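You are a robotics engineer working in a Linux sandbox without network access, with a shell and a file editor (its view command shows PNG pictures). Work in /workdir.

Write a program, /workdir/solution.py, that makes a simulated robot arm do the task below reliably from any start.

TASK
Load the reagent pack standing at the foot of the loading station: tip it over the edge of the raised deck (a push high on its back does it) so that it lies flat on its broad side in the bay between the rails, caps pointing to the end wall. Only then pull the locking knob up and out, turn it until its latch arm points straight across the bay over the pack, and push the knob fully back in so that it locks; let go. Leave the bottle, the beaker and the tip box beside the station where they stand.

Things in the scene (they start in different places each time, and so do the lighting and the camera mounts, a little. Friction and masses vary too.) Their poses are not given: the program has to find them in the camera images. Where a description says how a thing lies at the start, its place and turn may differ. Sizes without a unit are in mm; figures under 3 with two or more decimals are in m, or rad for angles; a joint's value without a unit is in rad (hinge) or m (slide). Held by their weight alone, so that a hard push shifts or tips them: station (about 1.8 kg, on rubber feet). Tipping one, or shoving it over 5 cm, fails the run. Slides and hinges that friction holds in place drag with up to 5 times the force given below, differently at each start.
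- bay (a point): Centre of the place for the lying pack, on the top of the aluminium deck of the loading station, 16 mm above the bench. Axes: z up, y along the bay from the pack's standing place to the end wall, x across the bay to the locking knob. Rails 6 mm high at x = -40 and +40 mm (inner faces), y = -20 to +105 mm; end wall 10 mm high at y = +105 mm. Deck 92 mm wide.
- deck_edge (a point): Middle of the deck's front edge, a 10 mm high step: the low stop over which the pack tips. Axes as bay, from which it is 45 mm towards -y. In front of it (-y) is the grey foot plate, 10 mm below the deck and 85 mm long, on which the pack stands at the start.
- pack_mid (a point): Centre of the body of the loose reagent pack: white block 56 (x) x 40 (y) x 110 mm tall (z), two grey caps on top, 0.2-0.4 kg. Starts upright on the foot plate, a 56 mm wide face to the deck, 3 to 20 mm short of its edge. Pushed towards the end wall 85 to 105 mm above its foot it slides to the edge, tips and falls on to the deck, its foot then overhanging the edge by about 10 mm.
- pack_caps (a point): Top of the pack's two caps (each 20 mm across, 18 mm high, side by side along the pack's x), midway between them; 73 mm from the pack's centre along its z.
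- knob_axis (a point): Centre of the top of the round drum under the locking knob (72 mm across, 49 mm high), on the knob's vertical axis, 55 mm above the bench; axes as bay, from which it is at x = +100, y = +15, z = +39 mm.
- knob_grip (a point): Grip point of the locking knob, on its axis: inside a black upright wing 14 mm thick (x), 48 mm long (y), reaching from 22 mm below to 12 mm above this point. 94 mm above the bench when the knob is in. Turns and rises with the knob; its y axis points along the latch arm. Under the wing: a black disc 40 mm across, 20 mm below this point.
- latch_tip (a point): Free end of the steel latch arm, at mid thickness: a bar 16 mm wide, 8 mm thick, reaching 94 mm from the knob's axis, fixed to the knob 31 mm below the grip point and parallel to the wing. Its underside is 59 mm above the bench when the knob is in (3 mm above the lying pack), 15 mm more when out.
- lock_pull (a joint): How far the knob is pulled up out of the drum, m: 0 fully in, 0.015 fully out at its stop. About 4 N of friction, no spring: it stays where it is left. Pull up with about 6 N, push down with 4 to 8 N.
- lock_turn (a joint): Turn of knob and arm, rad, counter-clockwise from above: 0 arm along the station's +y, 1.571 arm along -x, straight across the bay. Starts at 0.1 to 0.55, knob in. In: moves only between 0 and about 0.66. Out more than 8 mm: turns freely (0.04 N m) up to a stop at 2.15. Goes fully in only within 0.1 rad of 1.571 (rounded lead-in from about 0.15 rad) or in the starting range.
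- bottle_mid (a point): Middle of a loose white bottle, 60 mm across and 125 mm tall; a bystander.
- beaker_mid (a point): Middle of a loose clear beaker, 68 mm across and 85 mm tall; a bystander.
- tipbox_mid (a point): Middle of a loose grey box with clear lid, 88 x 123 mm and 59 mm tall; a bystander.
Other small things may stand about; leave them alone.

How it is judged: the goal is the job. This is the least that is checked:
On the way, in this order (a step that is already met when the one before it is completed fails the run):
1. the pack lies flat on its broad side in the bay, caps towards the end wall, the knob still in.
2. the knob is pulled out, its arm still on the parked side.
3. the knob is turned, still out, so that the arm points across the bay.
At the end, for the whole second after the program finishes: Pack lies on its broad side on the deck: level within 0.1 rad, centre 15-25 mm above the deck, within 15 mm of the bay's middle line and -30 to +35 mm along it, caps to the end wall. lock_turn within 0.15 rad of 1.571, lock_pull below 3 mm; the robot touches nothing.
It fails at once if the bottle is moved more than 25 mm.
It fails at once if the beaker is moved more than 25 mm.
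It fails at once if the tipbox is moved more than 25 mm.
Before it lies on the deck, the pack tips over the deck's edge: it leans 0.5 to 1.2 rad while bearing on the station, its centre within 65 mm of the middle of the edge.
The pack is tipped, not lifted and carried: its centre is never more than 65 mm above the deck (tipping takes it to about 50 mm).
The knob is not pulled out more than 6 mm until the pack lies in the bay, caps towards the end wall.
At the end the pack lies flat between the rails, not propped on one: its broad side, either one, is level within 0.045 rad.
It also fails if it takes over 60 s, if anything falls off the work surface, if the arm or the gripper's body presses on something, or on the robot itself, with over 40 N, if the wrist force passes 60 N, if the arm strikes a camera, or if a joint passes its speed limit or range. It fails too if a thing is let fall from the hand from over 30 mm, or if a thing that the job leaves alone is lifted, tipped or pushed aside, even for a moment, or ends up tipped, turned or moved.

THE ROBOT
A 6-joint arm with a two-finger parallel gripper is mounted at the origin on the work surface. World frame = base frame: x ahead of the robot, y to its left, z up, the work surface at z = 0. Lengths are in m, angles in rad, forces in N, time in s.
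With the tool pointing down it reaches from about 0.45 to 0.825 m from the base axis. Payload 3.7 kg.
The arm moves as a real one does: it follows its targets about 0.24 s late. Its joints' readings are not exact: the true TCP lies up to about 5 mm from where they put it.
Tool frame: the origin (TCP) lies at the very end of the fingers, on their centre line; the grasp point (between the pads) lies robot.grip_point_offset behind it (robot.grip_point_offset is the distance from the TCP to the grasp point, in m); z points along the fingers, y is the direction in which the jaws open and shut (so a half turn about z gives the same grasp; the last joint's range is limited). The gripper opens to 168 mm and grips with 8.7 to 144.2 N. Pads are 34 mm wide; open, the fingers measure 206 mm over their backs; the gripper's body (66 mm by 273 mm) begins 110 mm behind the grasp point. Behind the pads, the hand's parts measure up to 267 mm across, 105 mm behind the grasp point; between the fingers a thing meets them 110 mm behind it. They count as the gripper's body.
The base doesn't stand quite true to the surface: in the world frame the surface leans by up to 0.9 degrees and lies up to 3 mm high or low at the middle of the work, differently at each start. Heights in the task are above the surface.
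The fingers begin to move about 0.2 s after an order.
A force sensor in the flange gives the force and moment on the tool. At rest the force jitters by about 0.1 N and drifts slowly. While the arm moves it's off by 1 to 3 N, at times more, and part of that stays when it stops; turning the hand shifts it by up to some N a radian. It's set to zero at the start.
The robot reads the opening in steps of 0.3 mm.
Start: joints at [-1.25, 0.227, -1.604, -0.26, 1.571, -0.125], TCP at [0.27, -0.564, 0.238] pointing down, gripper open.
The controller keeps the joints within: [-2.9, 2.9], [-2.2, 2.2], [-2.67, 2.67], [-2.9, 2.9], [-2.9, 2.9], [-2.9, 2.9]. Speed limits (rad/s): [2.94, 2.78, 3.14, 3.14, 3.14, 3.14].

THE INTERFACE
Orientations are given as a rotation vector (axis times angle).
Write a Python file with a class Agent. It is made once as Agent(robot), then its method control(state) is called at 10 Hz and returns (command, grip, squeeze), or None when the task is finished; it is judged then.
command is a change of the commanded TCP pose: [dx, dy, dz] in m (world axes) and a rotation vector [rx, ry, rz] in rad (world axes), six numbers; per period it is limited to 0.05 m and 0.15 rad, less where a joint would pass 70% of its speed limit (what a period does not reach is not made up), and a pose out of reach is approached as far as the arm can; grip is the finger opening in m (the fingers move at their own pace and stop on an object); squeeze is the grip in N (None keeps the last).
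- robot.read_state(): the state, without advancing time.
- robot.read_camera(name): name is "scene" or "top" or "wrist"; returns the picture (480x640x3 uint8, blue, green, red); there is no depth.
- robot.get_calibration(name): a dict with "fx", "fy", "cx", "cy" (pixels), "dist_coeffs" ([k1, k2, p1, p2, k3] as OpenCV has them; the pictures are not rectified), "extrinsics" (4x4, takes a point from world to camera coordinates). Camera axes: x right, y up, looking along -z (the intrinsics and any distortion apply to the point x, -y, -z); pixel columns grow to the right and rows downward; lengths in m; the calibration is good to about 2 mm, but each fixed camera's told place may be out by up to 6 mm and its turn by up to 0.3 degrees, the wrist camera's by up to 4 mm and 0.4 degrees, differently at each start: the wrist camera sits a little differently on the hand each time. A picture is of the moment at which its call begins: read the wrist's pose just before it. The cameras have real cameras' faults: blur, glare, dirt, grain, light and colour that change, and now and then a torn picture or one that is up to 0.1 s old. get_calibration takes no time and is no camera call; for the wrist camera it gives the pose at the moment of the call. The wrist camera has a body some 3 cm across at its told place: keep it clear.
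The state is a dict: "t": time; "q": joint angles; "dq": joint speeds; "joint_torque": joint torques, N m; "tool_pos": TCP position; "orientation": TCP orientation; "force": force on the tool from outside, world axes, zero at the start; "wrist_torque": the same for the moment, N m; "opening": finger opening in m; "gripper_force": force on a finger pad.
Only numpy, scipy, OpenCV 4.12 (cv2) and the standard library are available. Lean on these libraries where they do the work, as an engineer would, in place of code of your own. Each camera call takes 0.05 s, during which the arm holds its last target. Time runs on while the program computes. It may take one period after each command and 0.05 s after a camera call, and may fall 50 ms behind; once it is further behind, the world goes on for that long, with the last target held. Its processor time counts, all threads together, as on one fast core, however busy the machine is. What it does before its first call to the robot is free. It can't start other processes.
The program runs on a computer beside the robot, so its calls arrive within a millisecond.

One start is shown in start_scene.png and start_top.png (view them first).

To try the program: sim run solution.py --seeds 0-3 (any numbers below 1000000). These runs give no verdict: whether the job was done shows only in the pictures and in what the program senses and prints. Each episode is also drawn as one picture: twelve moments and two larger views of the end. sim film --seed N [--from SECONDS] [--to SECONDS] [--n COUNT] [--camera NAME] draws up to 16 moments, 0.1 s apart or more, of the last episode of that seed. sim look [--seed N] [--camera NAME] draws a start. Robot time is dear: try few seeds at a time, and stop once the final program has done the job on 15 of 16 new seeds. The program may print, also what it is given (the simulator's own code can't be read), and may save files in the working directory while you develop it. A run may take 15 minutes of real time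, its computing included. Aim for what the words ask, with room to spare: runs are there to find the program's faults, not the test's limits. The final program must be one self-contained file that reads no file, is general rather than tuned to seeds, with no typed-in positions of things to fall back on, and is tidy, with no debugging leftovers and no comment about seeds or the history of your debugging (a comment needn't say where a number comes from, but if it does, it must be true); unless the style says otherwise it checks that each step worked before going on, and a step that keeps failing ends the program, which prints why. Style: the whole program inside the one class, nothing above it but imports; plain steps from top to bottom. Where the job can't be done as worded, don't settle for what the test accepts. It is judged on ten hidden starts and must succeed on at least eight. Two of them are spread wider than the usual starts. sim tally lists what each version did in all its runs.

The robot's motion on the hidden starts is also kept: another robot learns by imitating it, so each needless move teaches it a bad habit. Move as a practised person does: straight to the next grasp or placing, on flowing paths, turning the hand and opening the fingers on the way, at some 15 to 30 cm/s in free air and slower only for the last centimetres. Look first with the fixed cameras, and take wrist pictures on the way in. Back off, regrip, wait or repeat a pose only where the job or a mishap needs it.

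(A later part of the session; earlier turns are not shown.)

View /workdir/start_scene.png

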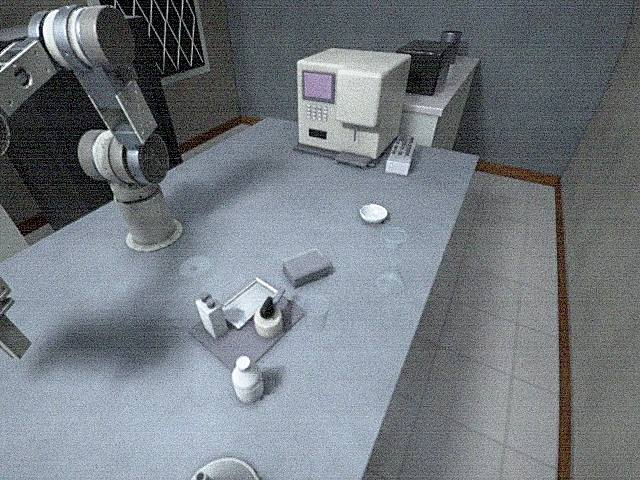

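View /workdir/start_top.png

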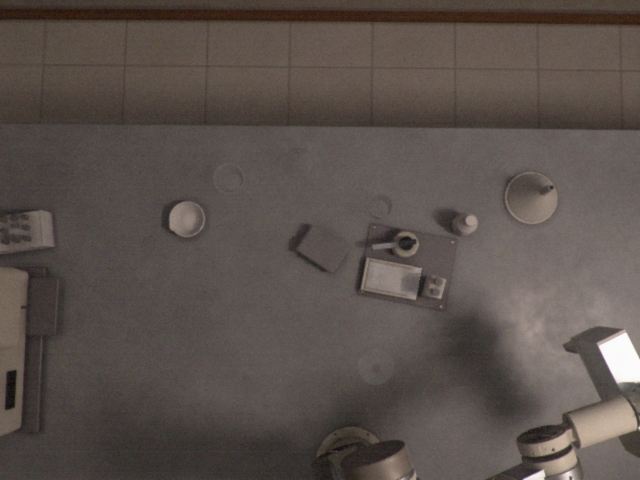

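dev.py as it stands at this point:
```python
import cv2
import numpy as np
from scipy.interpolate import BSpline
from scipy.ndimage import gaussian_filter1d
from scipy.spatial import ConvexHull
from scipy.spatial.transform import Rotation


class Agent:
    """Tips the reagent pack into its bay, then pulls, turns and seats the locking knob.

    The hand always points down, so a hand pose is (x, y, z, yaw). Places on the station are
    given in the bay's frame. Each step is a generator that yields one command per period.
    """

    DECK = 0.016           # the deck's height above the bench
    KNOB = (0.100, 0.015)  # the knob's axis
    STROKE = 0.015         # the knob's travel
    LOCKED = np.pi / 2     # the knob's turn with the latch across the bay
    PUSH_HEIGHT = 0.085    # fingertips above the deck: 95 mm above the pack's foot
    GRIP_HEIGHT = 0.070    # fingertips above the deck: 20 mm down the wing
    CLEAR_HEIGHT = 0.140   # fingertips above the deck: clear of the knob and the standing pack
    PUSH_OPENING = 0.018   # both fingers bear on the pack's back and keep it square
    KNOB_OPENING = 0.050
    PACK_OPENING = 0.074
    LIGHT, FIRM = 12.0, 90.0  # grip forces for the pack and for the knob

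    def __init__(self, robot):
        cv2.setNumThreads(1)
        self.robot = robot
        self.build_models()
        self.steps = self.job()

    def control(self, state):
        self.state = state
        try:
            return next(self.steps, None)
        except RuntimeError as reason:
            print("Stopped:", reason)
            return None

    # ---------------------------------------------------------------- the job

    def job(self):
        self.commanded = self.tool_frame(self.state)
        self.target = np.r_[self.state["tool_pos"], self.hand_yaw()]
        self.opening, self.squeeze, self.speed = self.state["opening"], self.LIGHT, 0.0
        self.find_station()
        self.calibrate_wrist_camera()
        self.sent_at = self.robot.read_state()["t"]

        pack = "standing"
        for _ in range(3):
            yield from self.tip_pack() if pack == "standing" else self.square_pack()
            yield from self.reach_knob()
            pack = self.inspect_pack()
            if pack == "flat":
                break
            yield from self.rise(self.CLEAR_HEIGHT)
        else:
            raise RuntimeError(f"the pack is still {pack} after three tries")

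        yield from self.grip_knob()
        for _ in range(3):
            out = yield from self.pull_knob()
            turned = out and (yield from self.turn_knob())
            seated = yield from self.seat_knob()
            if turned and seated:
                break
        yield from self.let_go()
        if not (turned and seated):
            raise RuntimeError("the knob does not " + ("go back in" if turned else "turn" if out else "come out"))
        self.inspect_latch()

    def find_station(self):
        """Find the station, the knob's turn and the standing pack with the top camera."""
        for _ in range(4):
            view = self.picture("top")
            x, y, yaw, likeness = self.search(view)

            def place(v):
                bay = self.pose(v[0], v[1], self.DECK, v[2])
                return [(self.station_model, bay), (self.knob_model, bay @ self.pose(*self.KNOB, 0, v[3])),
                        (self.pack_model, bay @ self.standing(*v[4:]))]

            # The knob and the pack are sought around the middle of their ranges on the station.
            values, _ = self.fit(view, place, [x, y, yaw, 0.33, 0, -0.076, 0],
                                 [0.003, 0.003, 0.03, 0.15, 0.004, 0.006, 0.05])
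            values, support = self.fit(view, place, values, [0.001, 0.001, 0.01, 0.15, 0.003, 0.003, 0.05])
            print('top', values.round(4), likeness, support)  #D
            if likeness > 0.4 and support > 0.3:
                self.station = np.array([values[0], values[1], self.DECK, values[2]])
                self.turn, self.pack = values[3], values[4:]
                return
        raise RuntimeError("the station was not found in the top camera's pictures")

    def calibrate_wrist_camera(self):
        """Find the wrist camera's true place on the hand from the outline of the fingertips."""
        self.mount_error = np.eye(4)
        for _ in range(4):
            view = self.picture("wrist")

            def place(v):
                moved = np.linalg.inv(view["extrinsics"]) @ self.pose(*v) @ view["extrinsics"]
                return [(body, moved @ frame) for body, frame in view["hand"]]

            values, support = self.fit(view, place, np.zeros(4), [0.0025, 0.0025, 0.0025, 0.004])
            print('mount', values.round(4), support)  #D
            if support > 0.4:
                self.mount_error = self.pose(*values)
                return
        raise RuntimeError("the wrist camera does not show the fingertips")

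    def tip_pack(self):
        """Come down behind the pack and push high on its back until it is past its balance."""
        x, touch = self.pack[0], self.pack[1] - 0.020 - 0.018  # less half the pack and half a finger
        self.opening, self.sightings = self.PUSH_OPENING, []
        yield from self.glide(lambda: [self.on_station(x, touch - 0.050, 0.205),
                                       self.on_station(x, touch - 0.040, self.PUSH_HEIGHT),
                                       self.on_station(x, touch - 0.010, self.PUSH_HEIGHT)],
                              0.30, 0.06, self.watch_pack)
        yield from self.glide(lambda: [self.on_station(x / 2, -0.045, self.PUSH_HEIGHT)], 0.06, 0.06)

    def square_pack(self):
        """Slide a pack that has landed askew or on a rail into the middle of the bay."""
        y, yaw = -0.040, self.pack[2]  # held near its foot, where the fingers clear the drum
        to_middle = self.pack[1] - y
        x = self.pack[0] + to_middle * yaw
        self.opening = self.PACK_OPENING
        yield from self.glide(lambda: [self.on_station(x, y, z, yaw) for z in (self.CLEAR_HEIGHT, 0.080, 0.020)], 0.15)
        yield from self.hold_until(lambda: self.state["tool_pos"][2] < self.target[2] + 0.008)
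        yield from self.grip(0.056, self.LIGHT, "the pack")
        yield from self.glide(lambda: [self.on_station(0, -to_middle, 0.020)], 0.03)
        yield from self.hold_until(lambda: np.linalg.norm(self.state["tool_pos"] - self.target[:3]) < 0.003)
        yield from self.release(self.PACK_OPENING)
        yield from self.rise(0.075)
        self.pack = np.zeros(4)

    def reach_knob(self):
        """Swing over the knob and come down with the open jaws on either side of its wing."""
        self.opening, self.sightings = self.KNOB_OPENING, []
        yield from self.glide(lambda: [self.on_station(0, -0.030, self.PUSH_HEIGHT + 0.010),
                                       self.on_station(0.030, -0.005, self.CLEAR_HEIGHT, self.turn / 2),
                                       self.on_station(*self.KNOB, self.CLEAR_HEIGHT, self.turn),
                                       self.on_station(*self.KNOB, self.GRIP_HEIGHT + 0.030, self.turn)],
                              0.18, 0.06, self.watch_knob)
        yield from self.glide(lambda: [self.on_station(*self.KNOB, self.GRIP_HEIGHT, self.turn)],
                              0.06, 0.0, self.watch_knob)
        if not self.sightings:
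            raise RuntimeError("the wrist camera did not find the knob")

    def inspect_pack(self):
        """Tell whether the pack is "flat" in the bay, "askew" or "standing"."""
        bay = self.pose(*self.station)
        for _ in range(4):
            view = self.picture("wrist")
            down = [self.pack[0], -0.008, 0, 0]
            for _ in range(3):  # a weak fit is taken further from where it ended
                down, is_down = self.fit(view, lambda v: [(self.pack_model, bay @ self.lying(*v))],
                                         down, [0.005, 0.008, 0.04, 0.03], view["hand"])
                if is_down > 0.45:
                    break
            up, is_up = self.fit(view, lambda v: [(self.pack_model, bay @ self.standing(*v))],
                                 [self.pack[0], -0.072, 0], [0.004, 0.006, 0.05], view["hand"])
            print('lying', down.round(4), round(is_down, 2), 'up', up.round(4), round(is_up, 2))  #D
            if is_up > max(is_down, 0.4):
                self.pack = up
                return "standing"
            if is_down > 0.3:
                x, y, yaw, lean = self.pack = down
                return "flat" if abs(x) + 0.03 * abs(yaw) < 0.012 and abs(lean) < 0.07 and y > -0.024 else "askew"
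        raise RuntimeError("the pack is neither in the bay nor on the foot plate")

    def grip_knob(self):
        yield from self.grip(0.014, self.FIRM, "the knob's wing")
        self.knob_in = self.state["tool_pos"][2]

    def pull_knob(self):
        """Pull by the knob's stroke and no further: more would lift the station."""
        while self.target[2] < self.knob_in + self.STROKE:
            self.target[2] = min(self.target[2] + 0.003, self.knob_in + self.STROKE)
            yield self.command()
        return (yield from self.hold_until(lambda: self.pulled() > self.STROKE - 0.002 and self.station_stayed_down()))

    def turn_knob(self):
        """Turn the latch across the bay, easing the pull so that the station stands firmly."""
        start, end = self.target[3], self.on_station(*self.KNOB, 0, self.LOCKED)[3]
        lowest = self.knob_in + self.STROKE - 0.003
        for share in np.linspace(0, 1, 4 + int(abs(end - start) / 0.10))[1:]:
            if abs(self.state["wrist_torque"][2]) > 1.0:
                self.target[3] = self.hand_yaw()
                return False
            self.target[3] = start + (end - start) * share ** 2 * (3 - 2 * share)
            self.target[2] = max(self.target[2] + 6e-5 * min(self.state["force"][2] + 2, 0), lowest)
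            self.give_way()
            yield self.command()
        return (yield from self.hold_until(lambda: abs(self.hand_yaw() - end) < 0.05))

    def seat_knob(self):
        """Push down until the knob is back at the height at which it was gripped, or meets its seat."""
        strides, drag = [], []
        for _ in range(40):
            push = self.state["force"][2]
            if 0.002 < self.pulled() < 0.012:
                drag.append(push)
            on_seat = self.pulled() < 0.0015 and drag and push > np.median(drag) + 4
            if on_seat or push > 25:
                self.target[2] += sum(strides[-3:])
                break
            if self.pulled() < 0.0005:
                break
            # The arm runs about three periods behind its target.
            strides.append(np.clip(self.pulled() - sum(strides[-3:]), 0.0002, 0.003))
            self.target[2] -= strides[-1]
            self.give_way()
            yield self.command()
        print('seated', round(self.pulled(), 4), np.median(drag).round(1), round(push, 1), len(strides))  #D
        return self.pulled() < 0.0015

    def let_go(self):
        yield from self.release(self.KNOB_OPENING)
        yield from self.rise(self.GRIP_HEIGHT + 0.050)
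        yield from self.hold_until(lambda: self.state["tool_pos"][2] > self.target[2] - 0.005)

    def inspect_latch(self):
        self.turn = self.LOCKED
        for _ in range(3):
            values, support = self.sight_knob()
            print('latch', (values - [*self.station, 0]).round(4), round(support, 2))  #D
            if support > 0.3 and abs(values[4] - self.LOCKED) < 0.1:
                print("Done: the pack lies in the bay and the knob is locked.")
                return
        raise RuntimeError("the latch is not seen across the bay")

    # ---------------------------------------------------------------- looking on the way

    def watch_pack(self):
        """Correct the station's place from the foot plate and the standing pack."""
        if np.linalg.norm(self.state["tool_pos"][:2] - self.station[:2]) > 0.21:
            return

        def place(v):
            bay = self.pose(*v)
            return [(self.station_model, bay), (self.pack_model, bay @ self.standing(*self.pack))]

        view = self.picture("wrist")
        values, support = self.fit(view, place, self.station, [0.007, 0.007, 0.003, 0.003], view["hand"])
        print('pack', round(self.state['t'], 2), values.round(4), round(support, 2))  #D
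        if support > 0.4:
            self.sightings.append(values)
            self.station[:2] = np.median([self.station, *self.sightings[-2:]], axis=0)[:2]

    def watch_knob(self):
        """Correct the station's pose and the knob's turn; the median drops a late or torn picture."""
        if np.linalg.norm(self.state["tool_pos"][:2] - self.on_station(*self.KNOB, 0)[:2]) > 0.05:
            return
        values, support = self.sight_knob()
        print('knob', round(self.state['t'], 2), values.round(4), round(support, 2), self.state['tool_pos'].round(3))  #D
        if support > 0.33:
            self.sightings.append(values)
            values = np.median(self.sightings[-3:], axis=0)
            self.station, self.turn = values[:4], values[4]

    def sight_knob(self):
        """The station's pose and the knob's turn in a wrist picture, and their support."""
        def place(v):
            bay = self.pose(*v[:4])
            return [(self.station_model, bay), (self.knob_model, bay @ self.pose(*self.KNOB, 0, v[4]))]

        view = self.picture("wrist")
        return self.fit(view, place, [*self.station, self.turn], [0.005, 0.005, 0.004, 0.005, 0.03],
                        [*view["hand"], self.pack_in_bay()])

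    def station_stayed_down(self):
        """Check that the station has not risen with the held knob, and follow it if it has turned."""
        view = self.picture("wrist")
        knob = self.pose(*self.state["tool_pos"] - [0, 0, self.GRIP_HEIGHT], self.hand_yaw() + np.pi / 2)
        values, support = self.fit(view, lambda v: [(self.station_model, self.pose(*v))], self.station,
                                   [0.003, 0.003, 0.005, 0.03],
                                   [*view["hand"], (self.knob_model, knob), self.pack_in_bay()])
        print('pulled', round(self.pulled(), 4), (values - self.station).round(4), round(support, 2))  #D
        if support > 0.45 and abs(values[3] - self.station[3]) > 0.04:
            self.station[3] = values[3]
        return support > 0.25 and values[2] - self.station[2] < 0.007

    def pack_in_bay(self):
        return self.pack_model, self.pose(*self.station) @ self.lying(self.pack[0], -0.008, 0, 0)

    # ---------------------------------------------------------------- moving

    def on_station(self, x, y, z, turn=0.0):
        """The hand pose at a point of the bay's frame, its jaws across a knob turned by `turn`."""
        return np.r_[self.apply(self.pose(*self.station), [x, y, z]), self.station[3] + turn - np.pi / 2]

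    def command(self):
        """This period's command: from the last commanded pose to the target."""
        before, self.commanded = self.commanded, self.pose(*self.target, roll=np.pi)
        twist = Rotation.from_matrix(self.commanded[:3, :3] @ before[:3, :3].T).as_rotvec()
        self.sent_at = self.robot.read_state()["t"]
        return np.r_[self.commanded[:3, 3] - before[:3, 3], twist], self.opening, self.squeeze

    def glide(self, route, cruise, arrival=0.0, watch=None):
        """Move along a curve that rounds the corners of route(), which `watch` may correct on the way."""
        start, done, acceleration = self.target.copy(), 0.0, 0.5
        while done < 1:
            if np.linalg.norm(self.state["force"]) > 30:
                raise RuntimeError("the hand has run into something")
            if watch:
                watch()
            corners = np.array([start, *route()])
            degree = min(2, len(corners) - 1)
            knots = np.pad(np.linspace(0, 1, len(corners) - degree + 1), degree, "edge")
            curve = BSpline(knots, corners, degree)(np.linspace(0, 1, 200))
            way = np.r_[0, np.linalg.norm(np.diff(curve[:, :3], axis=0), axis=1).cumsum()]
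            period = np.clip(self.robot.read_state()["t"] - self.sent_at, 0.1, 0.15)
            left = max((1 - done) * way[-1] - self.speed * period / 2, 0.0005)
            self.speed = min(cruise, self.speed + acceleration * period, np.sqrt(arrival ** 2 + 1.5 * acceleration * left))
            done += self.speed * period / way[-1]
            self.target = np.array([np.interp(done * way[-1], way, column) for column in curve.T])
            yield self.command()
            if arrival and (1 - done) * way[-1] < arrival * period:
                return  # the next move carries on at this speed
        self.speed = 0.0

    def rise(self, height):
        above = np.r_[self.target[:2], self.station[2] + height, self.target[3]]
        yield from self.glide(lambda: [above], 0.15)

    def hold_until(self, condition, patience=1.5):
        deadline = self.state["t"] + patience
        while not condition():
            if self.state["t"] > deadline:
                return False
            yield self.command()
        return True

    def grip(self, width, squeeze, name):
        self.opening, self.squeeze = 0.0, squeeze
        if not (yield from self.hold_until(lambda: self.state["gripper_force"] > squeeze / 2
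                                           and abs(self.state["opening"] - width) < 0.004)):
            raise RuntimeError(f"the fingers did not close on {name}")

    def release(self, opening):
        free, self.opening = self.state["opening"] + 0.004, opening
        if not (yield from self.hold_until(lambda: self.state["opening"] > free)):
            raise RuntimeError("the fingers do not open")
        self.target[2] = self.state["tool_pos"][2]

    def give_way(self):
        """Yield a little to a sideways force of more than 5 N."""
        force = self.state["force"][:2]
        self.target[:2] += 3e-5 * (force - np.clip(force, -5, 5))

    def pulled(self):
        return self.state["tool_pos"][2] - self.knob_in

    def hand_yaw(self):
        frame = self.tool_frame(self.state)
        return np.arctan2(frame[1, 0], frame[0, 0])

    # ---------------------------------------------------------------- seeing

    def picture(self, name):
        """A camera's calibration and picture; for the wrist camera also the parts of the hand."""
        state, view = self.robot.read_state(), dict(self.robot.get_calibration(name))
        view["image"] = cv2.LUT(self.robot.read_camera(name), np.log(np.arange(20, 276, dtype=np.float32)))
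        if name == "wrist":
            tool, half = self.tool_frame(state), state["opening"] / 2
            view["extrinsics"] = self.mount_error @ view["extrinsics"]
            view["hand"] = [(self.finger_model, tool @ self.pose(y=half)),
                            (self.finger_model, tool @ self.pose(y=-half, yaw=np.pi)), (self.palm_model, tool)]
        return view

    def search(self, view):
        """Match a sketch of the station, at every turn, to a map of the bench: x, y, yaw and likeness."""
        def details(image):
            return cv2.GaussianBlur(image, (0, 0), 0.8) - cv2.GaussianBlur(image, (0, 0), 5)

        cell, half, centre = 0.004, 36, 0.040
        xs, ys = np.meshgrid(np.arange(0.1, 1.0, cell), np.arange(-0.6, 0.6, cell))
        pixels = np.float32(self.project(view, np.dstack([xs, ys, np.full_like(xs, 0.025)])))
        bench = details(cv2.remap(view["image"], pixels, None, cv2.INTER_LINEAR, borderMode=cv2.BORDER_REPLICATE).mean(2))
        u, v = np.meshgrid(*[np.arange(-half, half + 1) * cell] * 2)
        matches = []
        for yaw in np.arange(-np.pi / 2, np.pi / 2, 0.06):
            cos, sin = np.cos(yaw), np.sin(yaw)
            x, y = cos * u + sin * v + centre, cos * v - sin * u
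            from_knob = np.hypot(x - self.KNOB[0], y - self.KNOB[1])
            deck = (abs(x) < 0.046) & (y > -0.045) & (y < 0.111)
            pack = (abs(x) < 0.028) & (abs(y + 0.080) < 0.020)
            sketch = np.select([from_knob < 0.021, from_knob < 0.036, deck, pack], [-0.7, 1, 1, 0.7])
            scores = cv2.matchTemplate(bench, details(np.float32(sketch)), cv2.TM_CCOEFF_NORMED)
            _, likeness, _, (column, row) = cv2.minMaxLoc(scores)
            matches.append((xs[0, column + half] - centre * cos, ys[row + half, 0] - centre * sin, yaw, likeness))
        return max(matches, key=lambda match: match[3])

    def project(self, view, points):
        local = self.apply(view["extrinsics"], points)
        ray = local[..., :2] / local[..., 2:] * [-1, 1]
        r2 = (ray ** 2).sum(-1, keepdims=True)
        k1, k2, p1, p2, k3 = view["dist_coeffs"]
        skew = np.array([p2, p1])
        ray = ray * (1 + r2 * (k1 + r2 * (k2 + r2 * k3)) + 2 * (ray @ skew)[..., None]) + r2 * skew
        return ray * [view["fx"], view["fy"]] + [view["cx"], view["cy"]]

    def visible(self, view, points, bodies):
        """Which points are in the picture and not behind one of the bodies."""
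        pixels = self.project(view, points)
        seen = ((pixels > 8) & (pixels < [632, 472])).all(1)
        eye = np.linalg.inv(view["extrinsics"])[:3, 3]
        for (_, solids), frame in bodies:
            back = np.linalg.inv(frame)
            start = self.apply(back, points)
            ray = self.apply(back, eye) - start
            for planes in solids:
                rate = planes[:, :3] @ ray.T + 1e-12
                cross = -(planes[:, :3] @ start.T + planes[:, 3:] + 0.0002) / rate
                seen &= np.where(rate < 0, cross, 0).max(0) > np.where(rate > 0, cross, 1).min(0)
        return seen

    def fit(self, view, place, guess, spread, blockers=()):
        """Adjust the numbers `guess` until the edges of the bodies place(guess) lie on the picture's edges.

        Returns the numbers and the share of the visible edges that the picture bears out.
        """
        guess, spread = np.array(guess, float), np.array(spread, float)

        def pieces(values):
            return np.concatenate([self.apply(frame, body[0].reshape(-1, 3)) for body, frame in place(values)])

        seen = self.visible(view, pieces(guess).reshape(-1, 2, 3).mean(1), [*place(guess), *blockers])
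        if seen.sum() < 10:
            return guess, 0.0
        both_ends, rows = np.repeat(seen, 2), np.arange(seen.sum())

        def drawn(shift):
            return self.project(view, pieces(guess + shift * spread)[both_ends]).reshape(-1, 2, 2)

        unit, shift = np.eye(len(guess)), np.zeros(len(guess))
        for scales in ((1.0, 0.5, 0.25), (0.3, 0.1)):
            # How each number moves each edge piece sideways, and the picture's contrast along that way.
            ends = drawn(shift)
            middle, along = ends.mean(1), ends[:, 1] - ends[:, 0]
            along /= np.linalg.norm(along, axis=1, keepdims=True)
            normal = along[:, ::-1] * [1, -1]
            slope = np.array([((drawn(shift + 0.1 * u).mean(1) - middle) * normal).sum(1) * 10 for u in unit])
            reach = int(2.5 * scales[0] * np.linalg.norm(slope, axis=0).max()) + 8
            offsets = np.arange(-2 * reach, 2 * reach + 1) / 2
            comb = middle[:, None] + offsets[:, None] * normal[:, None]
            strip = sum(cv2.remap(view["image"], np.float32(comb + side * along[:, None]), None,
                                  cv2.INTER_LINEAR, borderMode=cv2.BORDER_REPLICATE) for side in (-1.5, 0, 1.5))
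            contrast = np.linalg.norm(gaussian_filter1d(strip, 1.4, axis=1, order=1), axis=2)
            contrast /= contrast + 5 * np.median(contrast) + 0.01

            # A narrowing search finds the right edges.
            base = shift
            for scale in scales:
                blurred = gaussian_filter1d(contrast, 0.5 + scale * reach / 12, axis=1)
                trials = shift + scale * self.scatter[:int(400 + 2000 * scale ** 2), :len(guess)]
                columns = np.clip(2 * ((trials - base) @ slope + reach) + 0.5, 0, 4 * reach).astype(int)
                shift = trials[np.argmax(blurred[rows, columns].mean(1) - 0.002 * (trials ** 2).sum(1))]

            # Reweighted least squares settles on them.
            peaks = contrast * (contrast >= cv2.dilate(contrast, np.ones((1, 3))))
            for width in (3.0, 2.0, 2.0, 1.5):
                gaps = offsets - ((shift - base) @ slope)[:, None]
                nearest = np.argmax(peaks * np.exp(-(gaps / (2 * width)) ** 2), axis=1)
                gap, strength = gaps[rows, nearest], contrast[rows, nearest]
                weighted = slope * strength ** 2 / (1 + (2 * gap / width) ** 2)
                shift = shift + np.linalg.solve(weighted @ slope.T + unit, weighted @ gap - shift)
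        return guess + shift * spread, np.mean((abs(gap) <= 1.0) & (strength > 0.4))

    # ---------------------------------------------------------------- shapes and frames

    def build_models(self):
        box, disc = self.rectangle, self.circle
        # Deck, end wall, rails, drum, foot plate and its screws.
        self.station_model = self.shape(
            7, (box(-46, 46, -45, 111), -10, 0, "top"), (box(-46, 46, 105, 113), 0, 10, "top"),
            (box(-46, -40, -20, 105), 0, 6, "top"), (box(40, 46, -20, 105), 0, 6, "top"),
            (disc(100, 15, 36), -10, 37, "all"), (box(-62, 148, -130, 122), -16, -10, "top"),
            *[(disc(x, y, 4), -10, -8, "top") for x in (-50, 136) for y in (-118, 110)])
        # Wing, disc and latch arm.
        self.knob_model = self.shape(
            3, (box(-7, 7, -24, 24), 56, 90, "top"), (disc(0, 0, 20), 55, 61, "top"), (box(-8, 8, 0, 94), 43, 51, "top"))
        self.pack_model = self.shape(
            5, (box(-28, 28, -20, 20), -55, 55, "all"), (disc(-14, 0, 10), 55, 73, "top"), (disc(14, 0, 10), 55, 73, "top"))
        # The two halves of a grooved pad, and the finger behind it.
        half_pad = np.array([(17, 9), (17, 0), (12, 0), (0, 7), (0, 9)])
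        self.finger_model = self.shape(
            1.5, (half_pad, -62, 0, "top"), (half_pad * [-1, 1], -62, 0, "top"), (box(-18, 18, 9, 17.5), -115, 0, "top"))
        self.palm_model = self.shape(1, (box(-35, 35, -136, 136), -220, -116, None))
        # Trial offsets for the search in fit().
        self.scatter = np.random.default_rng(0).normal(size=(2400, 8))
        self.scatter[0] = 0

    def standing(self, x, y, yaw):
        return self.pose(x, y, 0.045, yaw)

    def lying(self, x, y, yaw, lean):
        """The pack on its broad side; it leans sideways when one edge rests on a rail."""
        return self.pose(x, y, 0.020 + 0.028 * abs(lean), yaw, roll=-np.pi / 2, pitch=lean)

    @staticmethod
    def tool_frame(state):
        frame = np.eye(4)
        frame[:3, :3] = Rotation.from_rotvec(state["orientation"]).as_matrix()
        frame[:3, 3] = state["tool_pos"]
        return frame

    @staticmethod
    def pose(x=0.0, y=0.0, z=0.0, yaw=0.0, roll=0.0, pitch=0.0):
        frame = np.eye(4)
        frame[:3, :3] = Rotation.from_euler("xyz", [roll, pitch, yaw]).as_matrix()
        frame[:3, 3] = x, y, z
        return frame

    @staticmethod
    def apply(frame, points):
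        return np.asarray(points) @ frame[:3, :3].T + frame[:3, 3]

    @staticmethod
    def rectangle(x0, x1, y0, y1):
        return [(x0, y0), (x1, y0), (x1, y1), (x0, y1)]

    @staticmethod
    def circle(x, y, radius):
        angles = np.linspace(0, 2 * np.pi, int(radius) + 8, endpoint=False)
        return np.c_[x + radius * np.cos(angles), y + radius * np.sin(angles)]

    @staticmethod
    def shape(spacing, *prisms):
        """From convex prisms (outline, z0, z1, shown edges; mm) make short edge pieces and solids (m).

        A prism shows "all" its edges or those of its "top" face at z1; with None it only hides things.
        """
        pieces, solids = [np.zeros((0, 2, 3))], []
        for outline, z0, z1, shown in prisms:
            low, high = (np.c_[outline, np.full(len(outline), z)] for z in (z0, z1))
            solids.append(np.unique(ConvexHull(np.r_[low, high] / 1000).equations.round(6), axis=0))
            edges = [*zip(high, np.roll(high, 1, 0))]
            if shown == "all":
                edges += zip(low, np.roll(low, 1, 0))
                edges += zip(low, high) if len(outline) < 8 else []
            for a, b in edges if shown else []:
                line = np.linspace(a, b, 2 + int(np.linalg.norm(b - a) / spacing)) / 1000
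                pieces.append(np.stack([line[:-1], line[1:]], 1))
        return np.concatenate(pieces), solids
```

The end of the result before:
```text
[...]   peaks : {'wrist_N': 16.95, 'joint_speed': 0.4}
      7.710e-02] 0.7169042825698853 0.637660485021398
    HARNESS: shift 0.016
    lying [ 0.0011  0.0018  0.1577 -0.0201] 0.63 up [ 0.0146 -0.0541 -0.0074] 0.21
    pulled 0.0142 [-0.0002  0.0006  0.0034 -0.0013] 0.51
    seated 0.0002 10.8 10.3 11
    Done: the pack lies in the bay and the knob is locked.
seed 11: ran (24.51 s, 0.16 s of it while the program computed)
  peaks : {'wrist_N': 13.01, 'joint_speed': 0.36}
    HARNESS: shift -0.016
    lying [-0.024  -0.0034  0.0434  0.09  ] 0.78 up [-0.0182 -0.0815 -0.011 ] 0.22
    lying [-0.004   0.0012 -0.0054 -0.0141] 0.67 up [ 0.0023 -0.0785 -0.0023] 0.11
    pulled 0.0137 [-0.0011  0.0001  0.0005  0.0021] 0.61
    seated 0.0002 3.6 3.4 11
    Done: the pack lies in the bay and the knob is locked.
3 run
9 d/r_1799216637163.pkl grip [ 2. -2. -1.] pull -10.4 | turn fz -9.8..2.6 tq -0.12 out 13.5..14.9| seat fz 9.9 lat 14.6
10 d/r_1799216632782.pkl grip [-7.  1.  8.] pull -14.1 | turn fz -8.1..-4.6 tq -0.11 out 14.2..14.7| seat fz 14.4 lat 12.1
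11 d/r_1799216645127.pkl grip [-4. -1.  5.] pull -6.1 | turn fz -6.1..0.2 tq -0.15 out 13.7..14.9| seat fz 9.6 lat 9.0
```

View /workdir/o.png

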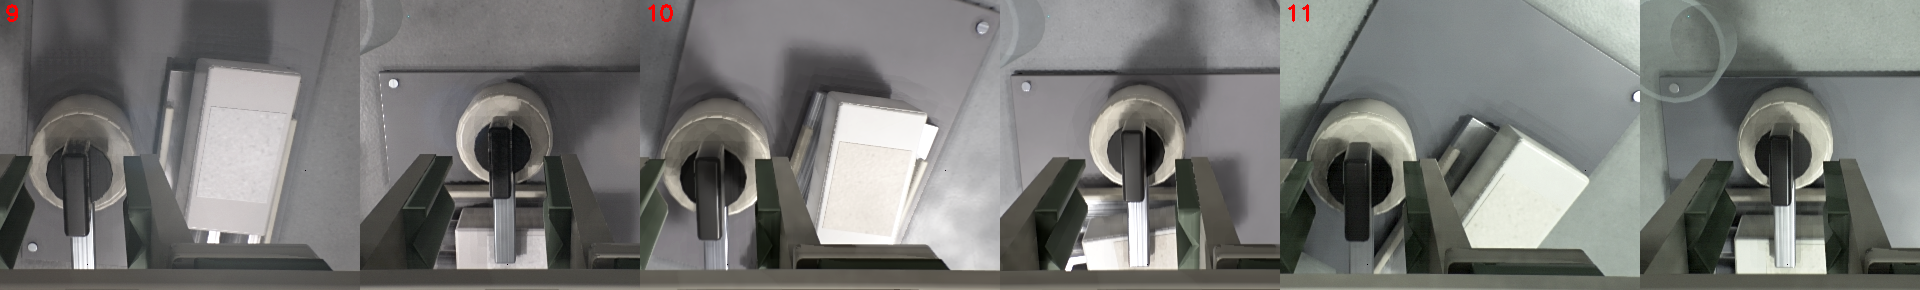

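```bash
cd /workdir; python3 - <<'E'
s=open('dev.py').read()
i=s.index("            if is_down > 0.3:");j=s.index('        raise RuntimeError("the pack is neither')
s=s[:i]+'''            x, y, yaw, lean = down
            flat = abs(x) + 0.03 * abs(yaw) < 0.012 and abs(lean) < 0.07 and y > -0.024
            if is_down > (0.3 if flat else 0.45):  # to be gripped, it must be seen well
                self.pack = down
                return "flat" if flat else "askew"
'''+s[j:]
s=s.replace("the pack is neither in the bay nor on the foot plate","the pack is seen neither in the bay nor on the foot plate")
open('dev.py','w').write(s)
E
grep -v '#D$' dev.py > solution.py; cat solution.py; sim run solution.py --seeds 1000-1007 | tee f1.txt
```

```text
import cv2
import numpy as np
from scipy.interpolate import BSpline
from scipy.ndimage import gaussian_filter1d
from scipy.spatial import ConvexHull
from scipy.spatial.transform import Rotation


class Agent:
    """Tips the reagent pack into its bay, then pulls, turns and seats the locking knob.

    The hand always points down, so a hand pose is (x, y, z, yaw). Places on the station are
    given in the bay's frame. Each step is a generator that yields one command per period.
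    """

    DECK = 0.016           # the deck's height above the bench
    KNOB = (0.100, 0.015)  # the knob's axis
    STROKE = 0.015         # the knob's travel
    LOCKED = np.pi / 2     # the knob's turn with the latch across the bay
    PUSH_HEIGHT = 0.085    # fingertips above the deck: 95 mm above the pack's foot
    GRIP_HEIGHT = 0.070    # fingertips above the deck: 20 mm down the wing
    CLEAR_HEIGHT = 0.140   # fingertips above the deck: clear of the knob and the standing pack
    PUSH_OPENING = 0.018   # both fingers bear on the pack's back and keep it square
    KNOB_OPENING = 0.050
    PACK_OPENING = 0.074
    LIGHT, FIRM = 12.0, 90.0  # grip forces for the pack and for the knob

    def __init__(self, robot):
        cv2.setNumThreads(1)
        self.robot = robot
        self.build_models()
        self.steps = self.job()

    def control(self, state):
        self.state = state
        try:
            return next(self.steps, None)
        except RuntimeError as reason:
            print("Stopped:", reason)
            return None

    # ---------------------------------------------------------------- the job

    def job(self):
        self.commanded = self.tool_frame(self.state)
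        self.target = np.r_[self.state["tool_pos"], self.hand_yaw()]
        self.opening, self.squeeze, self.speed = self.state["opening"], self.LIGHT, 0.0
        self.find_station()
        self.calibrate_wrist_camera()
        self.sent_at = self.robot.read_state()["t"]

        pack = "standing"
        for _ in range(3):
            yield from self.tip_pack() if pack == "standing" else self.square_pack()
            yield from self.reach_knob()
            pack = self.inspect_pack()
            if pack == "flat":
                break
            yield from self.rise(self.CLEAR_HEIGHT)
        else:
            raise RuntimeError(f"the pack is still {pack} after three tries")

        yield from self.grip_knob()
        for _ in range(3):
            out = yield from self.pull_knob()
            turned = out and (yield from self.turn_knob())
            seated = yield from self.seat_knob()
            if turned and seated:
                break
        yield from self.let_go()
        if not (turned and seated):
            raise RuntimeError("the knob does not " + ("go back in" if turned else "turn" if out else "come out"))
        self.inspect_latch()

    def find_station(self):
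        """Find the station, the knob's turn and the standing pack with the top camera."""
        for _ in range(4):
            view = self.picture("top")
            x, y, yaw, likeness = self.search(view)

            def place(v):
                bay = self.pose(v[0], v[1], self.DECK, v[2])
                return [(self.station_model, bay), (self.knob_model, bay @ self.pose(*self.KNOB, 0, v[3])),
                        (self.pack_model, bay @ self.standing(*v[4:]))]

            # The knob and the pack are sought around the middle of their ranges on the station.
            values, _ = self.fit(view, place, [x, y, yaw, 0.33, 0, -0.076, 0],
                                 [0.003, 0.003, 0.03, 0.15, 0.004, 0.006, 0.05])
            values, support = self.fit(view, place, values, [0.001, 0.001, 0.01, 0.15, 0.003, 0.003, 0.05])
            if likeness > 0.4 and support > 0.3:
                self.station = np.array([values[0], values[1], self.DECK, values[2]])
                self.turn, self.pack = values[3], values[4:]
                return
        raise RuntimeError("the station was not found in the top camera's pictures")

    def calibrate_wrist_camera(self):
        """Find the wrist camera's true place on the hand from the outline of the fingertips."""
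        self.mount_error = np.eye(4)
        for _ in range(4):
            view = self.picture("wrist")

            def place(v):
                moved = np.linalg.inv(view["extrinsics"]) @ self.pose(*v) @ view["extrinsics"]
                return [(body, moved @ frame) for body, frame in view["hand"]]

            values, support = self.fit(view, place, np.zeros(4), [0.0025, 0.0025, 0.0025, 0.004])
            if support > 0.4:
                self.mount_error = self.pose(*values)
                return
        raise RuntimeError("the wrist camera does not show the fingertips")

    def tip_pack(self):
        """Come down behind the pack and push high on its back until it is past its balance."""
        x, touch = self.pack[0], self.pack[1] - 0.020 - 0.018  # less half the pack and half a finger
        self.opening, self.sightings = self.PUSH_OPENING, []
        yield from self.glide(lambda: [self.on_station(x, touch - 0.050, 0.205),
                                       self.on_station(x, touch - 0.040, self.PUSH_HEIGHT),
                                       self.on_station(x, touch - 0.010, self.PUSH_HEIGHT)],
                              0.30, 0.06, self.watch_pack)
        yield from self.glide(lambda: [self.on_station(x / 2, -0.045, self.PUSH_HEIGHT)], 0.06, 0.06)

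    def square_pack(self):
        """Slide a pack that has landed askew or on a rail into the middle of the bay."""
        y, yaw = -0.040, self.pack[2]  # held near its foot, where the fingers clear the drum
        to_middle = self.pack[1] - y
        x = self.pack[0] + to_middle * yaw
        self.opening = self.PACK_OPENING
        yield from self.glide(lambda: [self.on_station(x, y, z, yaw) for z in (self.CLEAR_HEIGHT, 0.080, 0.020)], 0.15)
        yield from self.hold_until(lambda: self.state["tool_pos"][2] < self.target[2] + 0.008)
        yield from self.grip(0.056, self.LIGHT, "the pack")
        yield from self.glide(lambda: [self.on_station(0, -to_middle, 0.020)], 0.03)
        yield from self.hold_until(lambda: np.linalg.norm(self.state["tool_pos"] - self.target[:3]) < 0.003)
        yield from self.release(self.PACK_OPENING)
        yield from self.rise(0.075)
        self.pack = np.zeros(4)

    def reach_knob(self):
        """Swing over the knob and come down with the open jaws on either side of its wing."""
        self.opening, self.sightings = self.KNOB_OPENING, []
        yield from self.glide(lambda: [self.on_station(0, -0.030, self.PUSH_HEIGHT + 0.010),
                                       self.on_station(0.030, -0.005, self.CLEAR_HEIGHT, self.turn / 2),
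                                       self.on_station(*self.KNOB, self.CLEAR_HEIGHT, self.turn),
                                       self.on_station(*self.KNOB, self.GRIP_HEIGHT + 0.030, self.turn)],
                              0.18, 0.06, self.watch_knob)
        yield from self.glide(lambda: [self.on_station(*self.KNOB, self.GRIP_HEIGHT, self.turn)],
                              0.06, 0.0, self.watch_knob)
        if not self.sightings:
            raise RuntimeError("the wrist camera did not find the knob")

    def inspect_pack(self):
        """Tell whether the pack is "flat" in the bay, "askew" or "standing"."""
        bay = self.pose(*self.station)
        for _ in range(4):
            view = self.picture("wrist")
            down = [self.pack[0], -0.008, 0, 0]
            for _ in range(3):  # a weak fit is taken further from where it ended
                down, is_down = self.fit(view, lambda v: [(self.pack_model, bay @ self.lying(*v))],
                                         down, [0.005, 0.008, 0.04, 0.03], view["hand"])
                if is_down > 0.45:
                    break
            up, is_up = self.fit(view, lambda v: [(self.pack_model, bay @ self.standing(*v))],
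                                 [self.pack[0], -0.072, 0], [0.004, 0.006, 0.05], view["hand"])
            if is_up > max(is_down, 0.4):
                self.pack = up
                return "standing"
            x, y, yaw, lean = down
            flat = abs(x) + 0.03 * abs(yaw) < 0.012 and abs(lean) < 0.07 and y > -0.024
            if is_down > (0.3 if flat else 0.45):  # to be gripped, it must be seen well
                self.pack = down
                return "flat" if flat else "askew"
        raise RuntimeError("the pack is seen neither in the bay nor on the foot plate")

    def grip_knob(self):
        yield from self.grip(0.014, self.FIRM, "the knob's wing")
        self.knob_in = self.state["tool_pos"][2]

    def pull_knob(self):
        """Pull by the knob's stroke and no further: more would lift the station."""
        while self.target[2] < self.knob_in + self.STROKE:
            self.target[2] = min(self.target[2] + 0.003, self.knob_in + self.STROKE)
            yield self.command()
        return (yield from self.hold_until(lambda: self.pulled() > self.STROKE - 0.002 and self.station_stayed_down()))

    def turn_knob(self):
        """Turn the latch across the bay, easing the pull so that the station stands firmly."""
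        start, end = self.target[3], self.on_station(*self.KNOB, 0, self.LOCKED)[3]
        lowest = self.knob_in + self.STROKE - 0.003
        for share in np.linspace(0, 1, 4 + int(abs(end - start) / 0.10))[1:]:
            if abs(self.state["wrist_torque"][2]) > 1.0:
                self.target[3] = self.hand_yaw()
                return False
            self.target[3] = start + (end - start) * share ** 2 * (3 - 2 * share)
            self.target[2] = max(self.target[2] + 6e-5 * min(self.state["force"][2] + 2, 0), lowest)
            self.give_way()
            yield self.command()
        return (yield from self.hold_until(lambda: abs(self.hand_yaw() - end) < 0.05))

    def seat_knob(self):
        """Push down until the knob is back at the height at which it was gripped, or meets its seat."""
        strides, drag = [], []
        for _ in range(40):
            push = self.state["force"][2]
            if 0.002 < self.pulled() < 0.012:
                drag.append(push)
            on_seat = self.pulled() < 0.0015 and drag and push > np.median(drag) + 4
            if on_seat or push > 25:
                self.target[2] += sum(strides[-3:])
                break
            if self.pulled() < 0.0005:
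                break
            # The arm runs about three periods behind its target.
            strides.append(np.clip(self.pulled() - sum(strides[-3:]), 0.0002, 0.003))
            self.target[2] -= strides[-1]
            self.give_way()
            yield self.command()
        return self.pulled() < 0.0015

    def let_go(self):
        yield from self.release(self.KNOB_OPENING)
        yield from self.rise(self.GRIP_HEIGHT + 0.050)
        yield from self.hold_until(lambda: self.state["tool_pos"][2] > self.target[2] - 0.005)

    def inspect_latch(self):
        self.turn = self.LOCKED
        for _ in range(3):
            values, support = self.sight_knob()
            if support > 0.3 and abs(values[4] - self.LOCKED) < 0.1:
                print("Done: the pack lies in the bay and the knob is locked.")
                return
        raise RuntimeError("the latch is not seen across the bay")

    # ---------------------------------------------------------------- looking on the way

    def watch_pack(self):
        """Correct the station's place from the foot plate and the standing pack."""
        if np.linalg.norm(self.state["tool_pos"][:2] - self.station[:2]) > 0.21:
            return

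        def place(v):
            bay = self.pose(*v)
            return [(self.station_model, bay), (self.pack_model, bay @ self.standing(*self.pack))]

        view = self.picture("wrist")
        values, support = self.fit(view, place, self.station, [0.007, 0.007, 0.003, 0.003], view["hand"])
        if support > 0.4:
            self.sightings.append(values)
            self.station[:2] = np.median([self.station, *self.sightings[-2:]], axis=0)[:2]

    def watch_knob(self):
        """Correct the station's pose and the knob's turn; the median drops a late or torn picture."""
        if np.linalg.norm(self.state["tool_pos"][:2] - self.on_station(*self.KNOB, 0)[:2]) > 0.05:
            return
        values, support = self.sight_knob()
        if support > 0.33:
            self.sightings.append(values)
            values = np.median(self.sightings[-3:], axis=0)
            self.station, self.turn = values[:4], values[4]

    def sight_knob(self):
        """The station's pose and the knob's turn in a wrist picture, and their support."""
        def place(v):
            bay = self.pose(*v[:4])
            return [(self.station_model, bay), (self.knob_model, bay @ self.pose(*self.KNOB, 0, v[4]))]

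        view = self.picture("wrist")
        return self.fit(view, place, [*self.station, self.turn], [0.005, 0.005, 0.004, 0.005, 0.03],
                        [*view["hand"], self.pack_in_bay()])

    def station_stayed_down(self):
        """Check that the station has not risen with the held knob, and follow it if it has turned."""
        view = self.picture("wrist")
        knob = self.pose(*self.state["tool_pos"] - [0, 0, self.GRIP_HEIGHT], self.hand_yaw() + np.pi / 2)
        values, support = self.fit(view, lambda v: [(self.station_model, self.pose(*v))], self.station,
                                   [0.003, 0.003, 0.005, 0.03],
                                   [*view["hand"], (self.knob_model, knob), self.pack_in_bay()])
        if support > 0.45 and abs(values[3] - self.station[3]) > 0.04:
            self.station[3] = values[3]
        return support > 0.25 and values[2] - self.station[2] < 0.007

    def pack_in_bay(self):
        return self.pack_model, self.pose(*self.station) @ self.lying(self.pack[0], -0.008, 0, 0)

    # ---------------------------------------------------------------- moving

    def on_station(self, x, y, z, turn=0.0):
        """The hand pose at a point of the bay's frame, its jaws across a knob turned by `turn`."""
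        return np.r_[self.apply(self.pose(*self.station), [x, y, z]), self.station[3] + turn - np.pi / 2]

    def command(self):
        """This period's command: from the last commanded pose to the target."""
        before, self.commanded = self.commanded, self.pose(*self.target, roll=np.pi)
        twist = Rotation.from_matrix(self.commanded[:3, :3] @ before[:3, :3].T).as_rotvec()
        self.sent_at = self.robot.read_state()["t"]
        return np.r_[self.commanded[:3, 3] - before[:3, 3], twist], self.opening, self.squeeze

    def glide(self, route, cruise, arrival=0.0, watch=None):
        """Move along a curve that rounds the corners of route(), which `watch` may correct on the way."""
        start, done, acceleration = self.target.copy(), 0.0, 0.5
        while done < 1:
< truncated lines 300-308 >
...p.diff(curve[:, :3], axis=0), axis=1).cumsum()]
            period = np.clip(self.robot.read_state()["t"] - self.sent_at, 0.1, 0.15)
            left = max((1 - done) * way[-1] - self.speed * period / 2, 0.0005)
            self.speed = min(cruise, self.speed + acceleration * period, np.sqrt(arrival ** 2 + 1.5 * acceleration * left))
            done += self.speed * period / way[-1]
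            self.target = np.array([np.interp(done * way[-1], way, column) for column in curve.T])
            yield self.command()
            if arrival and (1 - done) * way[-1] < arrival * period:
                return  # the next move carries on at this speed
        self.speed = 0.0

    def rise(self, height):
        above = np.r_[self.target[:2], self.station[2] + height, self.target[3]]
        yield from self.glide(lambda: [above], 0.15)

    def hold_until(self, condition, patience=1.5):
        deadline = self.state["t"] + patience
        while not condition():
            if self.state["t"] > deadline:
                return False
            yield self.command()
        return True

    def grip(self, width, squeeze, name):
        self.opening, self.squeeze = 0.0, squeeze
        if not (yield from self.hold_until(lambda: self.state["gripper_force"] > squeeze / 2
                                           and abs(self.state["opening"] - width) < 0.004)):
            raise RuntimeError(f"the fingers did not close on {name}")

    def release(self, opening):
        free, self.opening = self.state["opening"] + 0.004, opening
        if not (yield from self.hold_until(lambda: self.state["opening"] > free)):
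            raise RuntimeError("the fingers do not open")
        self.target[2] = self.state["tool_pos"][2]

    def give_way(self):
        """Yield a little to a sideways force of more than 5 N."""
        force = self.state["force"][:2]
        self.target[:2] += 3e-5 * (force - np.clip(force, -5, 5))

    def pulled(self):
        return self.state["tool_pos"][2] - self.knob_in

    def hand_yaw(self):
        frame = self.tool_frame(self.state)
        return np.arctan2(frame[1, 0], frame[0, 0])

    # ---------------------------------------------------------------- seeing

    def picture(self, name):
        """A camera's calibration and picture; for the wrist camera also the parts of the hand."""
        state, view = self.robot.read_state(), dict(self.robot.get_calibration(name))
        view["image"] = cv2.LUT(self.robot.read_camera(name), np.log(np.arange(20, 276, dtype=np.float32)))
        if name == "wrist":
            tool, half = self.tool_frame(state), state["opening"] / 2
            view["extrinsics"] = self.mount_error @ view["extrinsics"]
            view["hand"] = [(self.finger_model, tool @ self.pose(y=half)),
                            (self.finger_model, tool @ self.pose(y=-half, yaw=np.pi)), (self.palm_model, tool)]
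        return view

    def search(self, view):
        """Match a sketch of the station, at every turn, to a map of the bench: x, y, yaw and likeness."""
        def details(image):
            return cv2.GaussianBlur(image, (0, 0), 0.8) - cv2.GaussianBlur(image, (0, 0), 5)

        cell, half, centre = 0.004, 36, 0.040
        xs, ys = np.meshgrid(np.arange(0.1, 1.0, cell), np.arange(-0.6, 0.6, cell))
        pixels = np.float32(self.project(view, np.dstack([xs, ys, np.full_like(xs, 0.025)])))
        bench = details(cv2.remap(view["image"], pixels, None, cv2.INTER_LINEAR, borderMode=cv2.BORDER_REPLICATE).mean(2))
        u, v = np.meshgrid(*[np.arange(-half, half + 1) * cell] * 2)
        matches = []
        for yaw in np.arange(-np.pi / 2, np.pi / 2, 0.06):
            cos, sin = np.cos(yaw), np.sin(yaw)
            x, y = cos * u + sin * v + centre, cos * v - sin * u
            from_knob = np.hypot(x - self.KNOB[0], y - self.KNOB[1])
            deck = (abs(x) < 0.046) & (y > -0.045) & (y < 0.111)
            pack = (abs(x) < 0.028) & (abs(y + 0.080) < 0.020)
            sketch = np.select([from_knob < 0.021, from_knob < 0.036, deck, pack], [-0.7, 1, 1, 0.7])
            scores = cv2.matchTemplate(bench, details(np.float32(sketch)), cv2.TM_CCOEFF_NORMED)
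            _, likeness, _, (column, row) = cv2.minMaxLoc(scores)
            matches.append((xs[0, column + half] - centre * cos, ys[row + half, 0] - centre * sin, yaw, likeness))
        return max(matches, key=lambda match: match[3])

    def project(self, view, points):
        local = self.apply(view["extrinsics"], points)
        ray = local[..., :2] / local[..., 2:] * [-1, 1]
        r2 = (ray ** 2).sum(-1, keepdims=True)
        k1, k2, p1, p2, k3 = view["dist_coeffs"]
        skew = np.array([p2, p1])
        ray = ray * (1 + r2 * (k1 + r2 * (k2 + r2 * k3)) + 2 * (ray @ skew)[..., None]) + r2 * skew
        return ray * [view["fx"], view["fy"]] + [view["cx"], view["cy"]]

    def visible(self, view, points, bodies):
        """Which points are in the picture and not behind one of the bodies."""
        pixels = self.project(view, points)
        seen = ((pixels > 8) & (pixels < [632, 472])).all(1)
        eye = np.linalg.inv(view["extrinsics"])[:3, 3]
        for (_, solids), frame in bodies:
            back = np.linalg.inv(frame)
            start = self.apply(back, points)
            ray = self.apply(back, eye) - start
            for planes in solids:
                rate = planes[:, :3] @ ray.T + 1e-12
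                cross = -(planes[:, :3] @ start.T + planes[:, 3:] + 0.0002) / rate
                seen &= np.where(rate < 0, cross, 0).max(0) > np.where(rate > 0, cross, 1).min(0)
        return seen

    def fit(self, view, place, guess, spread, blockers=()):
        """Adjust the numbers `guess` until the edges of the bodies place(guess) lie on the picture's edges.

        Returns the numbers and the share of the visible edges that the picture bears out.
        """
        guess, spread = np.array(guess, float), np.array(spread, float)

        def pieces(values):
            return np.concatenate([self.apply(frame, body[0].reshape(-1, 3)) for body, frame in place(values)])

        seen = self.visible(view, pieces(guess).reshape(-1, 2, 3).mean(1), [*place(guess), *blockers])
        if seen.sum() < 10:
            return guess, 0.0
        both_ends, rows = np.repeat(seen, 2), np.arange(seen.sum())

        def drawn(shift):
            return self.project(view, pieces(guess + shift * spread)[both_ends]).reshape(-1, 2, 2)

        unit, shift = np.eye(len(guess)), np.zeros(len(guess))
        for scales in ((1.0, 0.5, 0.25), (0.3, 0.1)):
            # How each number moves each edge piece sideways, and the picture's contrast along that way.
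            ends = drawn(shift)
            middle, along = ends.mean(1), ends[:, 1] - ends[:, 0]
            along /= np.linalg.norm(along, axis=1, keepdims=True)
            normal = along[:, ::-1] * [1, -1]
            slope = np.array([((drawn(shift + 0.1 * u).mean(1) - middle) * normal).sum(1) * 10 for u in unit])
            reach = int(2.5 * scales[0] * np.linalg.norm(slope, axis=0).max()) + 8
            offsets = np.arange(-2 * reach, 2 * reach + 1) / 2
            comb = middle[:, None] + offsets[:, None] * normal[:, None]
            strip = sum(cv2.remap(view["image"], np.float32(comb + side * along[:, None]), None,
                                  cv2.INTER_LINEAR, borderMode=cv2.BORDER_REPLICATE) for side in (-1.5, 0, 1.5))
            contrast = np.linalg.norm(gaussian_filter1d(strip, 1.4, axis=1, order=1), axis=2)
            contrast /= contrast + 5 * np.median(contrast) + 0.01

            # A narrowing search finds the right edges.
            base = shift
            for scale in scales:
                blurred = gaussian_filter1d(contrast, 0.5 + scale * reach / 12, axis=1)
                trials = shift + scale * self.scatter[:int(400 + 2000 * scale ** 2), :len(guess)]
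                columns = np.clip(2 * ((trials - base) @ slope + reach) + 0.5, 0, 4 * reach).astype(int)
                shift = trials[np.argmax(blurred[rows, columns].mean(1) - 0.002 * (trials ** 2).sum(1))]

            # Reweighted least squares settles on them.
            peaks = contrast * (contrast >= cv2.dilate(contrast, np.ones((1, 3))))
            for width in (3.0, 2.0, 2.0, 1.5):
                gaps = offsets - ((shift - base) @ slope)[:, None]
                nearest = np.argmax(peaks * np.exp(-(gaps / (2 * width)) ** 2), axis=1)
                gap, strength = gaps[rows, nearest], contrast[rows, nearest]
                weighted = slope * strength ** 2 / (1 + (2 * gap / width) ** 2)
                shift = shift + np.linalg.solve(weighted @ slope.T + unit, weighted @ gap - shift)
        return guess + shift * spread, np.mean((abs(gap) <= 1.0) & (strength > 0.4))

    # ---------------------------------------------------------------- shapes and frames

    def build_models(self):
        box, disc = self.rectangle, self.circle
        # Deck, end wall, rails, drum, foot plate and its screws.
        self.station_model = self.shape(
            7, (box(-46, 46, -45, 111), -10, 0, "top"), (box(-46, 46, 105, 113), 0, 10, "top"),
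            (box(-46, -40, -20, 105), 0, 6, "top"), (box(40, 46, -20, 105), 0, 6, "top"),
            (disc(100, 15, 36), -10, 37, "all"), (box(-62, 148, -130, 122), -16, -10, "top"),
            *[(disc(x, y, 4), -10, -8, "top") for x in (-50, 136) for y in (-118, 110)])
        # Wing, disc and latch arm.
        self.knob_model = self.shape(
            3, (box(-7, 7, -24, 24), 56, 90, "top"), (disc(0, 0, 20), 55, 61, "top"), (box(-8, 8, 0, 94), 43, 51, "top"))
        self.pack_model = self.shape(
            5, (box(-28, 28, -20, 20), -55, 55, "all"), (disc(-14, 0, 10), 55, 73, "top"), (disc(14, 0, 10), 55, 73, "top"))
        # The two halves of a grooved pad, and the finger behind it.
        half_pad = np.array([(17, 9), (17, 0), (12, 0), (0, 7), (0, 9)])
        self.finger_model = self.shape(
            1.5, (half_pad, -62, 0, "top"), (half_pad * [-1, 1], -62, 0, "top"), (box(-18, 18, 9, 17.5), -115, 0, "top"))
        self.palm_model = self.shape(1, (box(-35, 35, -136, 136), -220, -116, None))
        # Trial offsets for the search in fit().
        self.scatter = np.random.default_rng(0).normal(size=(2400, 8))
        self.scatter[0] = 0

    def standing(self, x, y, yaw):
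        return self.pose(x, y, 0.045, yaw)

    def lying(self, x, y, yaw, lean):
        """The pack on its broad side; it leans sideways when one edge rests on a rail."""
        return self.pose(x, y, 0.020 + 0.028 * abs(lean), yaw, roll=-np.pi / 2, pitch=lean)

    @staticmethod
    def tool_frame(state):
        frame = np.eye(4)
        frame[:3, :3] = Rotation.from_rotvec(state["orientation"]).as_matrix()
        frame[:3, 3] = state["tool_pos"]
        return frame

    @staticmethod
    def pose(x=0.0, y=0.0, z=0.0, yaw=0.0, roll=0.0, pitch=0.0):
        frame = np.eye(4)
        frame[:3, :3] = Rotation.from_euler("xyz", [roll, pitch, yaw]).as_matrix()
        frame[:3, 3] = x, y, z
        return frame

    @staticmethod
    def apply(frame, points):
        return np.asarray(points) @ frame[:3, :3].T + frame[:3, 3]

    @staticmethod
    def rectangle(x0, x1, y0, y1):
        return [(x0, y0), (x1, y0), (x1, y1), (x0, y1)]

    @staticmethod
    def circle(x, y, radius):
        angles = np.linspace(0, 2 * np.pi, int(radius) + 8, endpoint=False)
        return np.c_[x + radius * np.cos(angles), y + radius * np.sin(angles)]

    @staticmethod
    def shape(spacing, *prisms):
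        """From convex prisms (outline, z0, z1, shown edges; mm) make short edge pieces and solids (m).

        A prism shows "all" its edges or those of its "top" face at z1; with None it only hides things.
        """
        pieces, solids = [np.zeros((0, 2, 3))], []
        for outline, z0, z1, shown in prisms:
            low, high = (np.c_[outline, np.full(len(outline), z)] for z in (z0, z1))
            solids.append(np.unique(ConvexHull(np.r_[low, high] / 1000).equations.round(6), axis=0))
            edges = [*zip(high, np.roll(high, 1, 0))]
            if shown == "all":
                edges += zip(low, np.roll(low, 1, 0))
                edges += zip(low, high) if len(outline) < 8 else []
            for a, b in edges if shown else []:
                line = np.linspace(a, b, 2 + int(np.linalg.norm(b - a) / spacing)) / 1000
                pieces.append(np.stack([line[:-1], line[1:]], 1))
        return np.concatenate(pieces), solids
seed 1000: ran (12.2 s, 0.15 s of it while the program computed)
  peaks (forces smoothed over 0.04 s; joint_speed as a share of its limit): {'wrist_N': 15.48, 'joint_speed': 0.38}
  printed:
    Done: the pack lies in the bay and the knob is locked.
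seed 1001: ran (12.47 s, 0.12 s of it while the program computed)
  peaks (forces smoothed over 0.04 s; joint_speed as a share of its limit): {'wrist_N': 19.92, 'joint_speed': 0.4}
  printed:
    Done: the pack lies in the bay and the knob is locked.
seed 1002: ran (11.72 s, 0.12 s of it while the program computed)
  peaks (forces smoothed over 0.04 s; joint_speed as a share of its limit): {'wrist_N': 16.57, 'joint_speed': 0.37}
  printed:
    Done: the pack lies in the bay and the knob is locked.
seed 1003: ran (12.36 s, 0.16 s of it while the program computed)
  peaks (forces smoothed over 0.04 s; joint_speed as a share of its limit): {'wrist_N': 18.27, 'joint_speed': 0.36}
  printed:
    Done: the pack lies in the bay and the knob is locked.
seed 1004: ran (11.65 s, 0.1 s of it while the program computed)
  peaks (forces smoothed over 0.04 s; joint_speed as a share of its limit): {'wrist_N': 16.94, 'joint_speed': 0.39}
  printed:
    Done: the pack lies in the bay and the knob is locked.
seed 1005: ran (12.47 s, 0.12 s of it while the program computed)
  peaks (forces smoothed over 0.04 s; joint_speed as a share of its limit): {'wrist_N': 14.88, 'joint_speed': 0.37}
  printed:
    Done: the pack lies in the bay and the knob is locked.
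seed 1006: ran (12.51 s, 0.16 s of it while the program computed)
  peaks (forces smoothed over 0.04 s; joint_speed as a share of its limit): {'wrist_N': 18.79, 'joint_speed': 0.38}
  printed:
    Done: the pack lies in the bay and the knob is locked.
seed 1007: ran (12.52 s, 0.12 s of it while the program computed)
  peaks (forces smoothed over 0.04 s; joint_speed as a share of its limit): {'wrist_N': 16.18, 'joint_speed': 0.38}
  printed:
    Done: the pack lies in the bay and the knob is locked.
seed 1000 drawn, picture: /workdir/pics/film_49_1000.png
seed 1001 drawn, picture: /workdir/pics/film_49_1001.png
seed 1002 drawn, picture: /workdir/pics/film_49_1002.png
seed 1003 drawn, picture: /workdir/pics/film_49_1003.png
seed 1004 drawn, picture: /workdir/pics/film_49_1004.png
seed 1005 drawn, picture: /workdir/pics/film_49_1005.png
seed 1006 drawn, picture: /workdir/pics/film_49_1006.png
seed 1007 drawn, picture: /workdir/pics/film_49_1007.png
8 run
```

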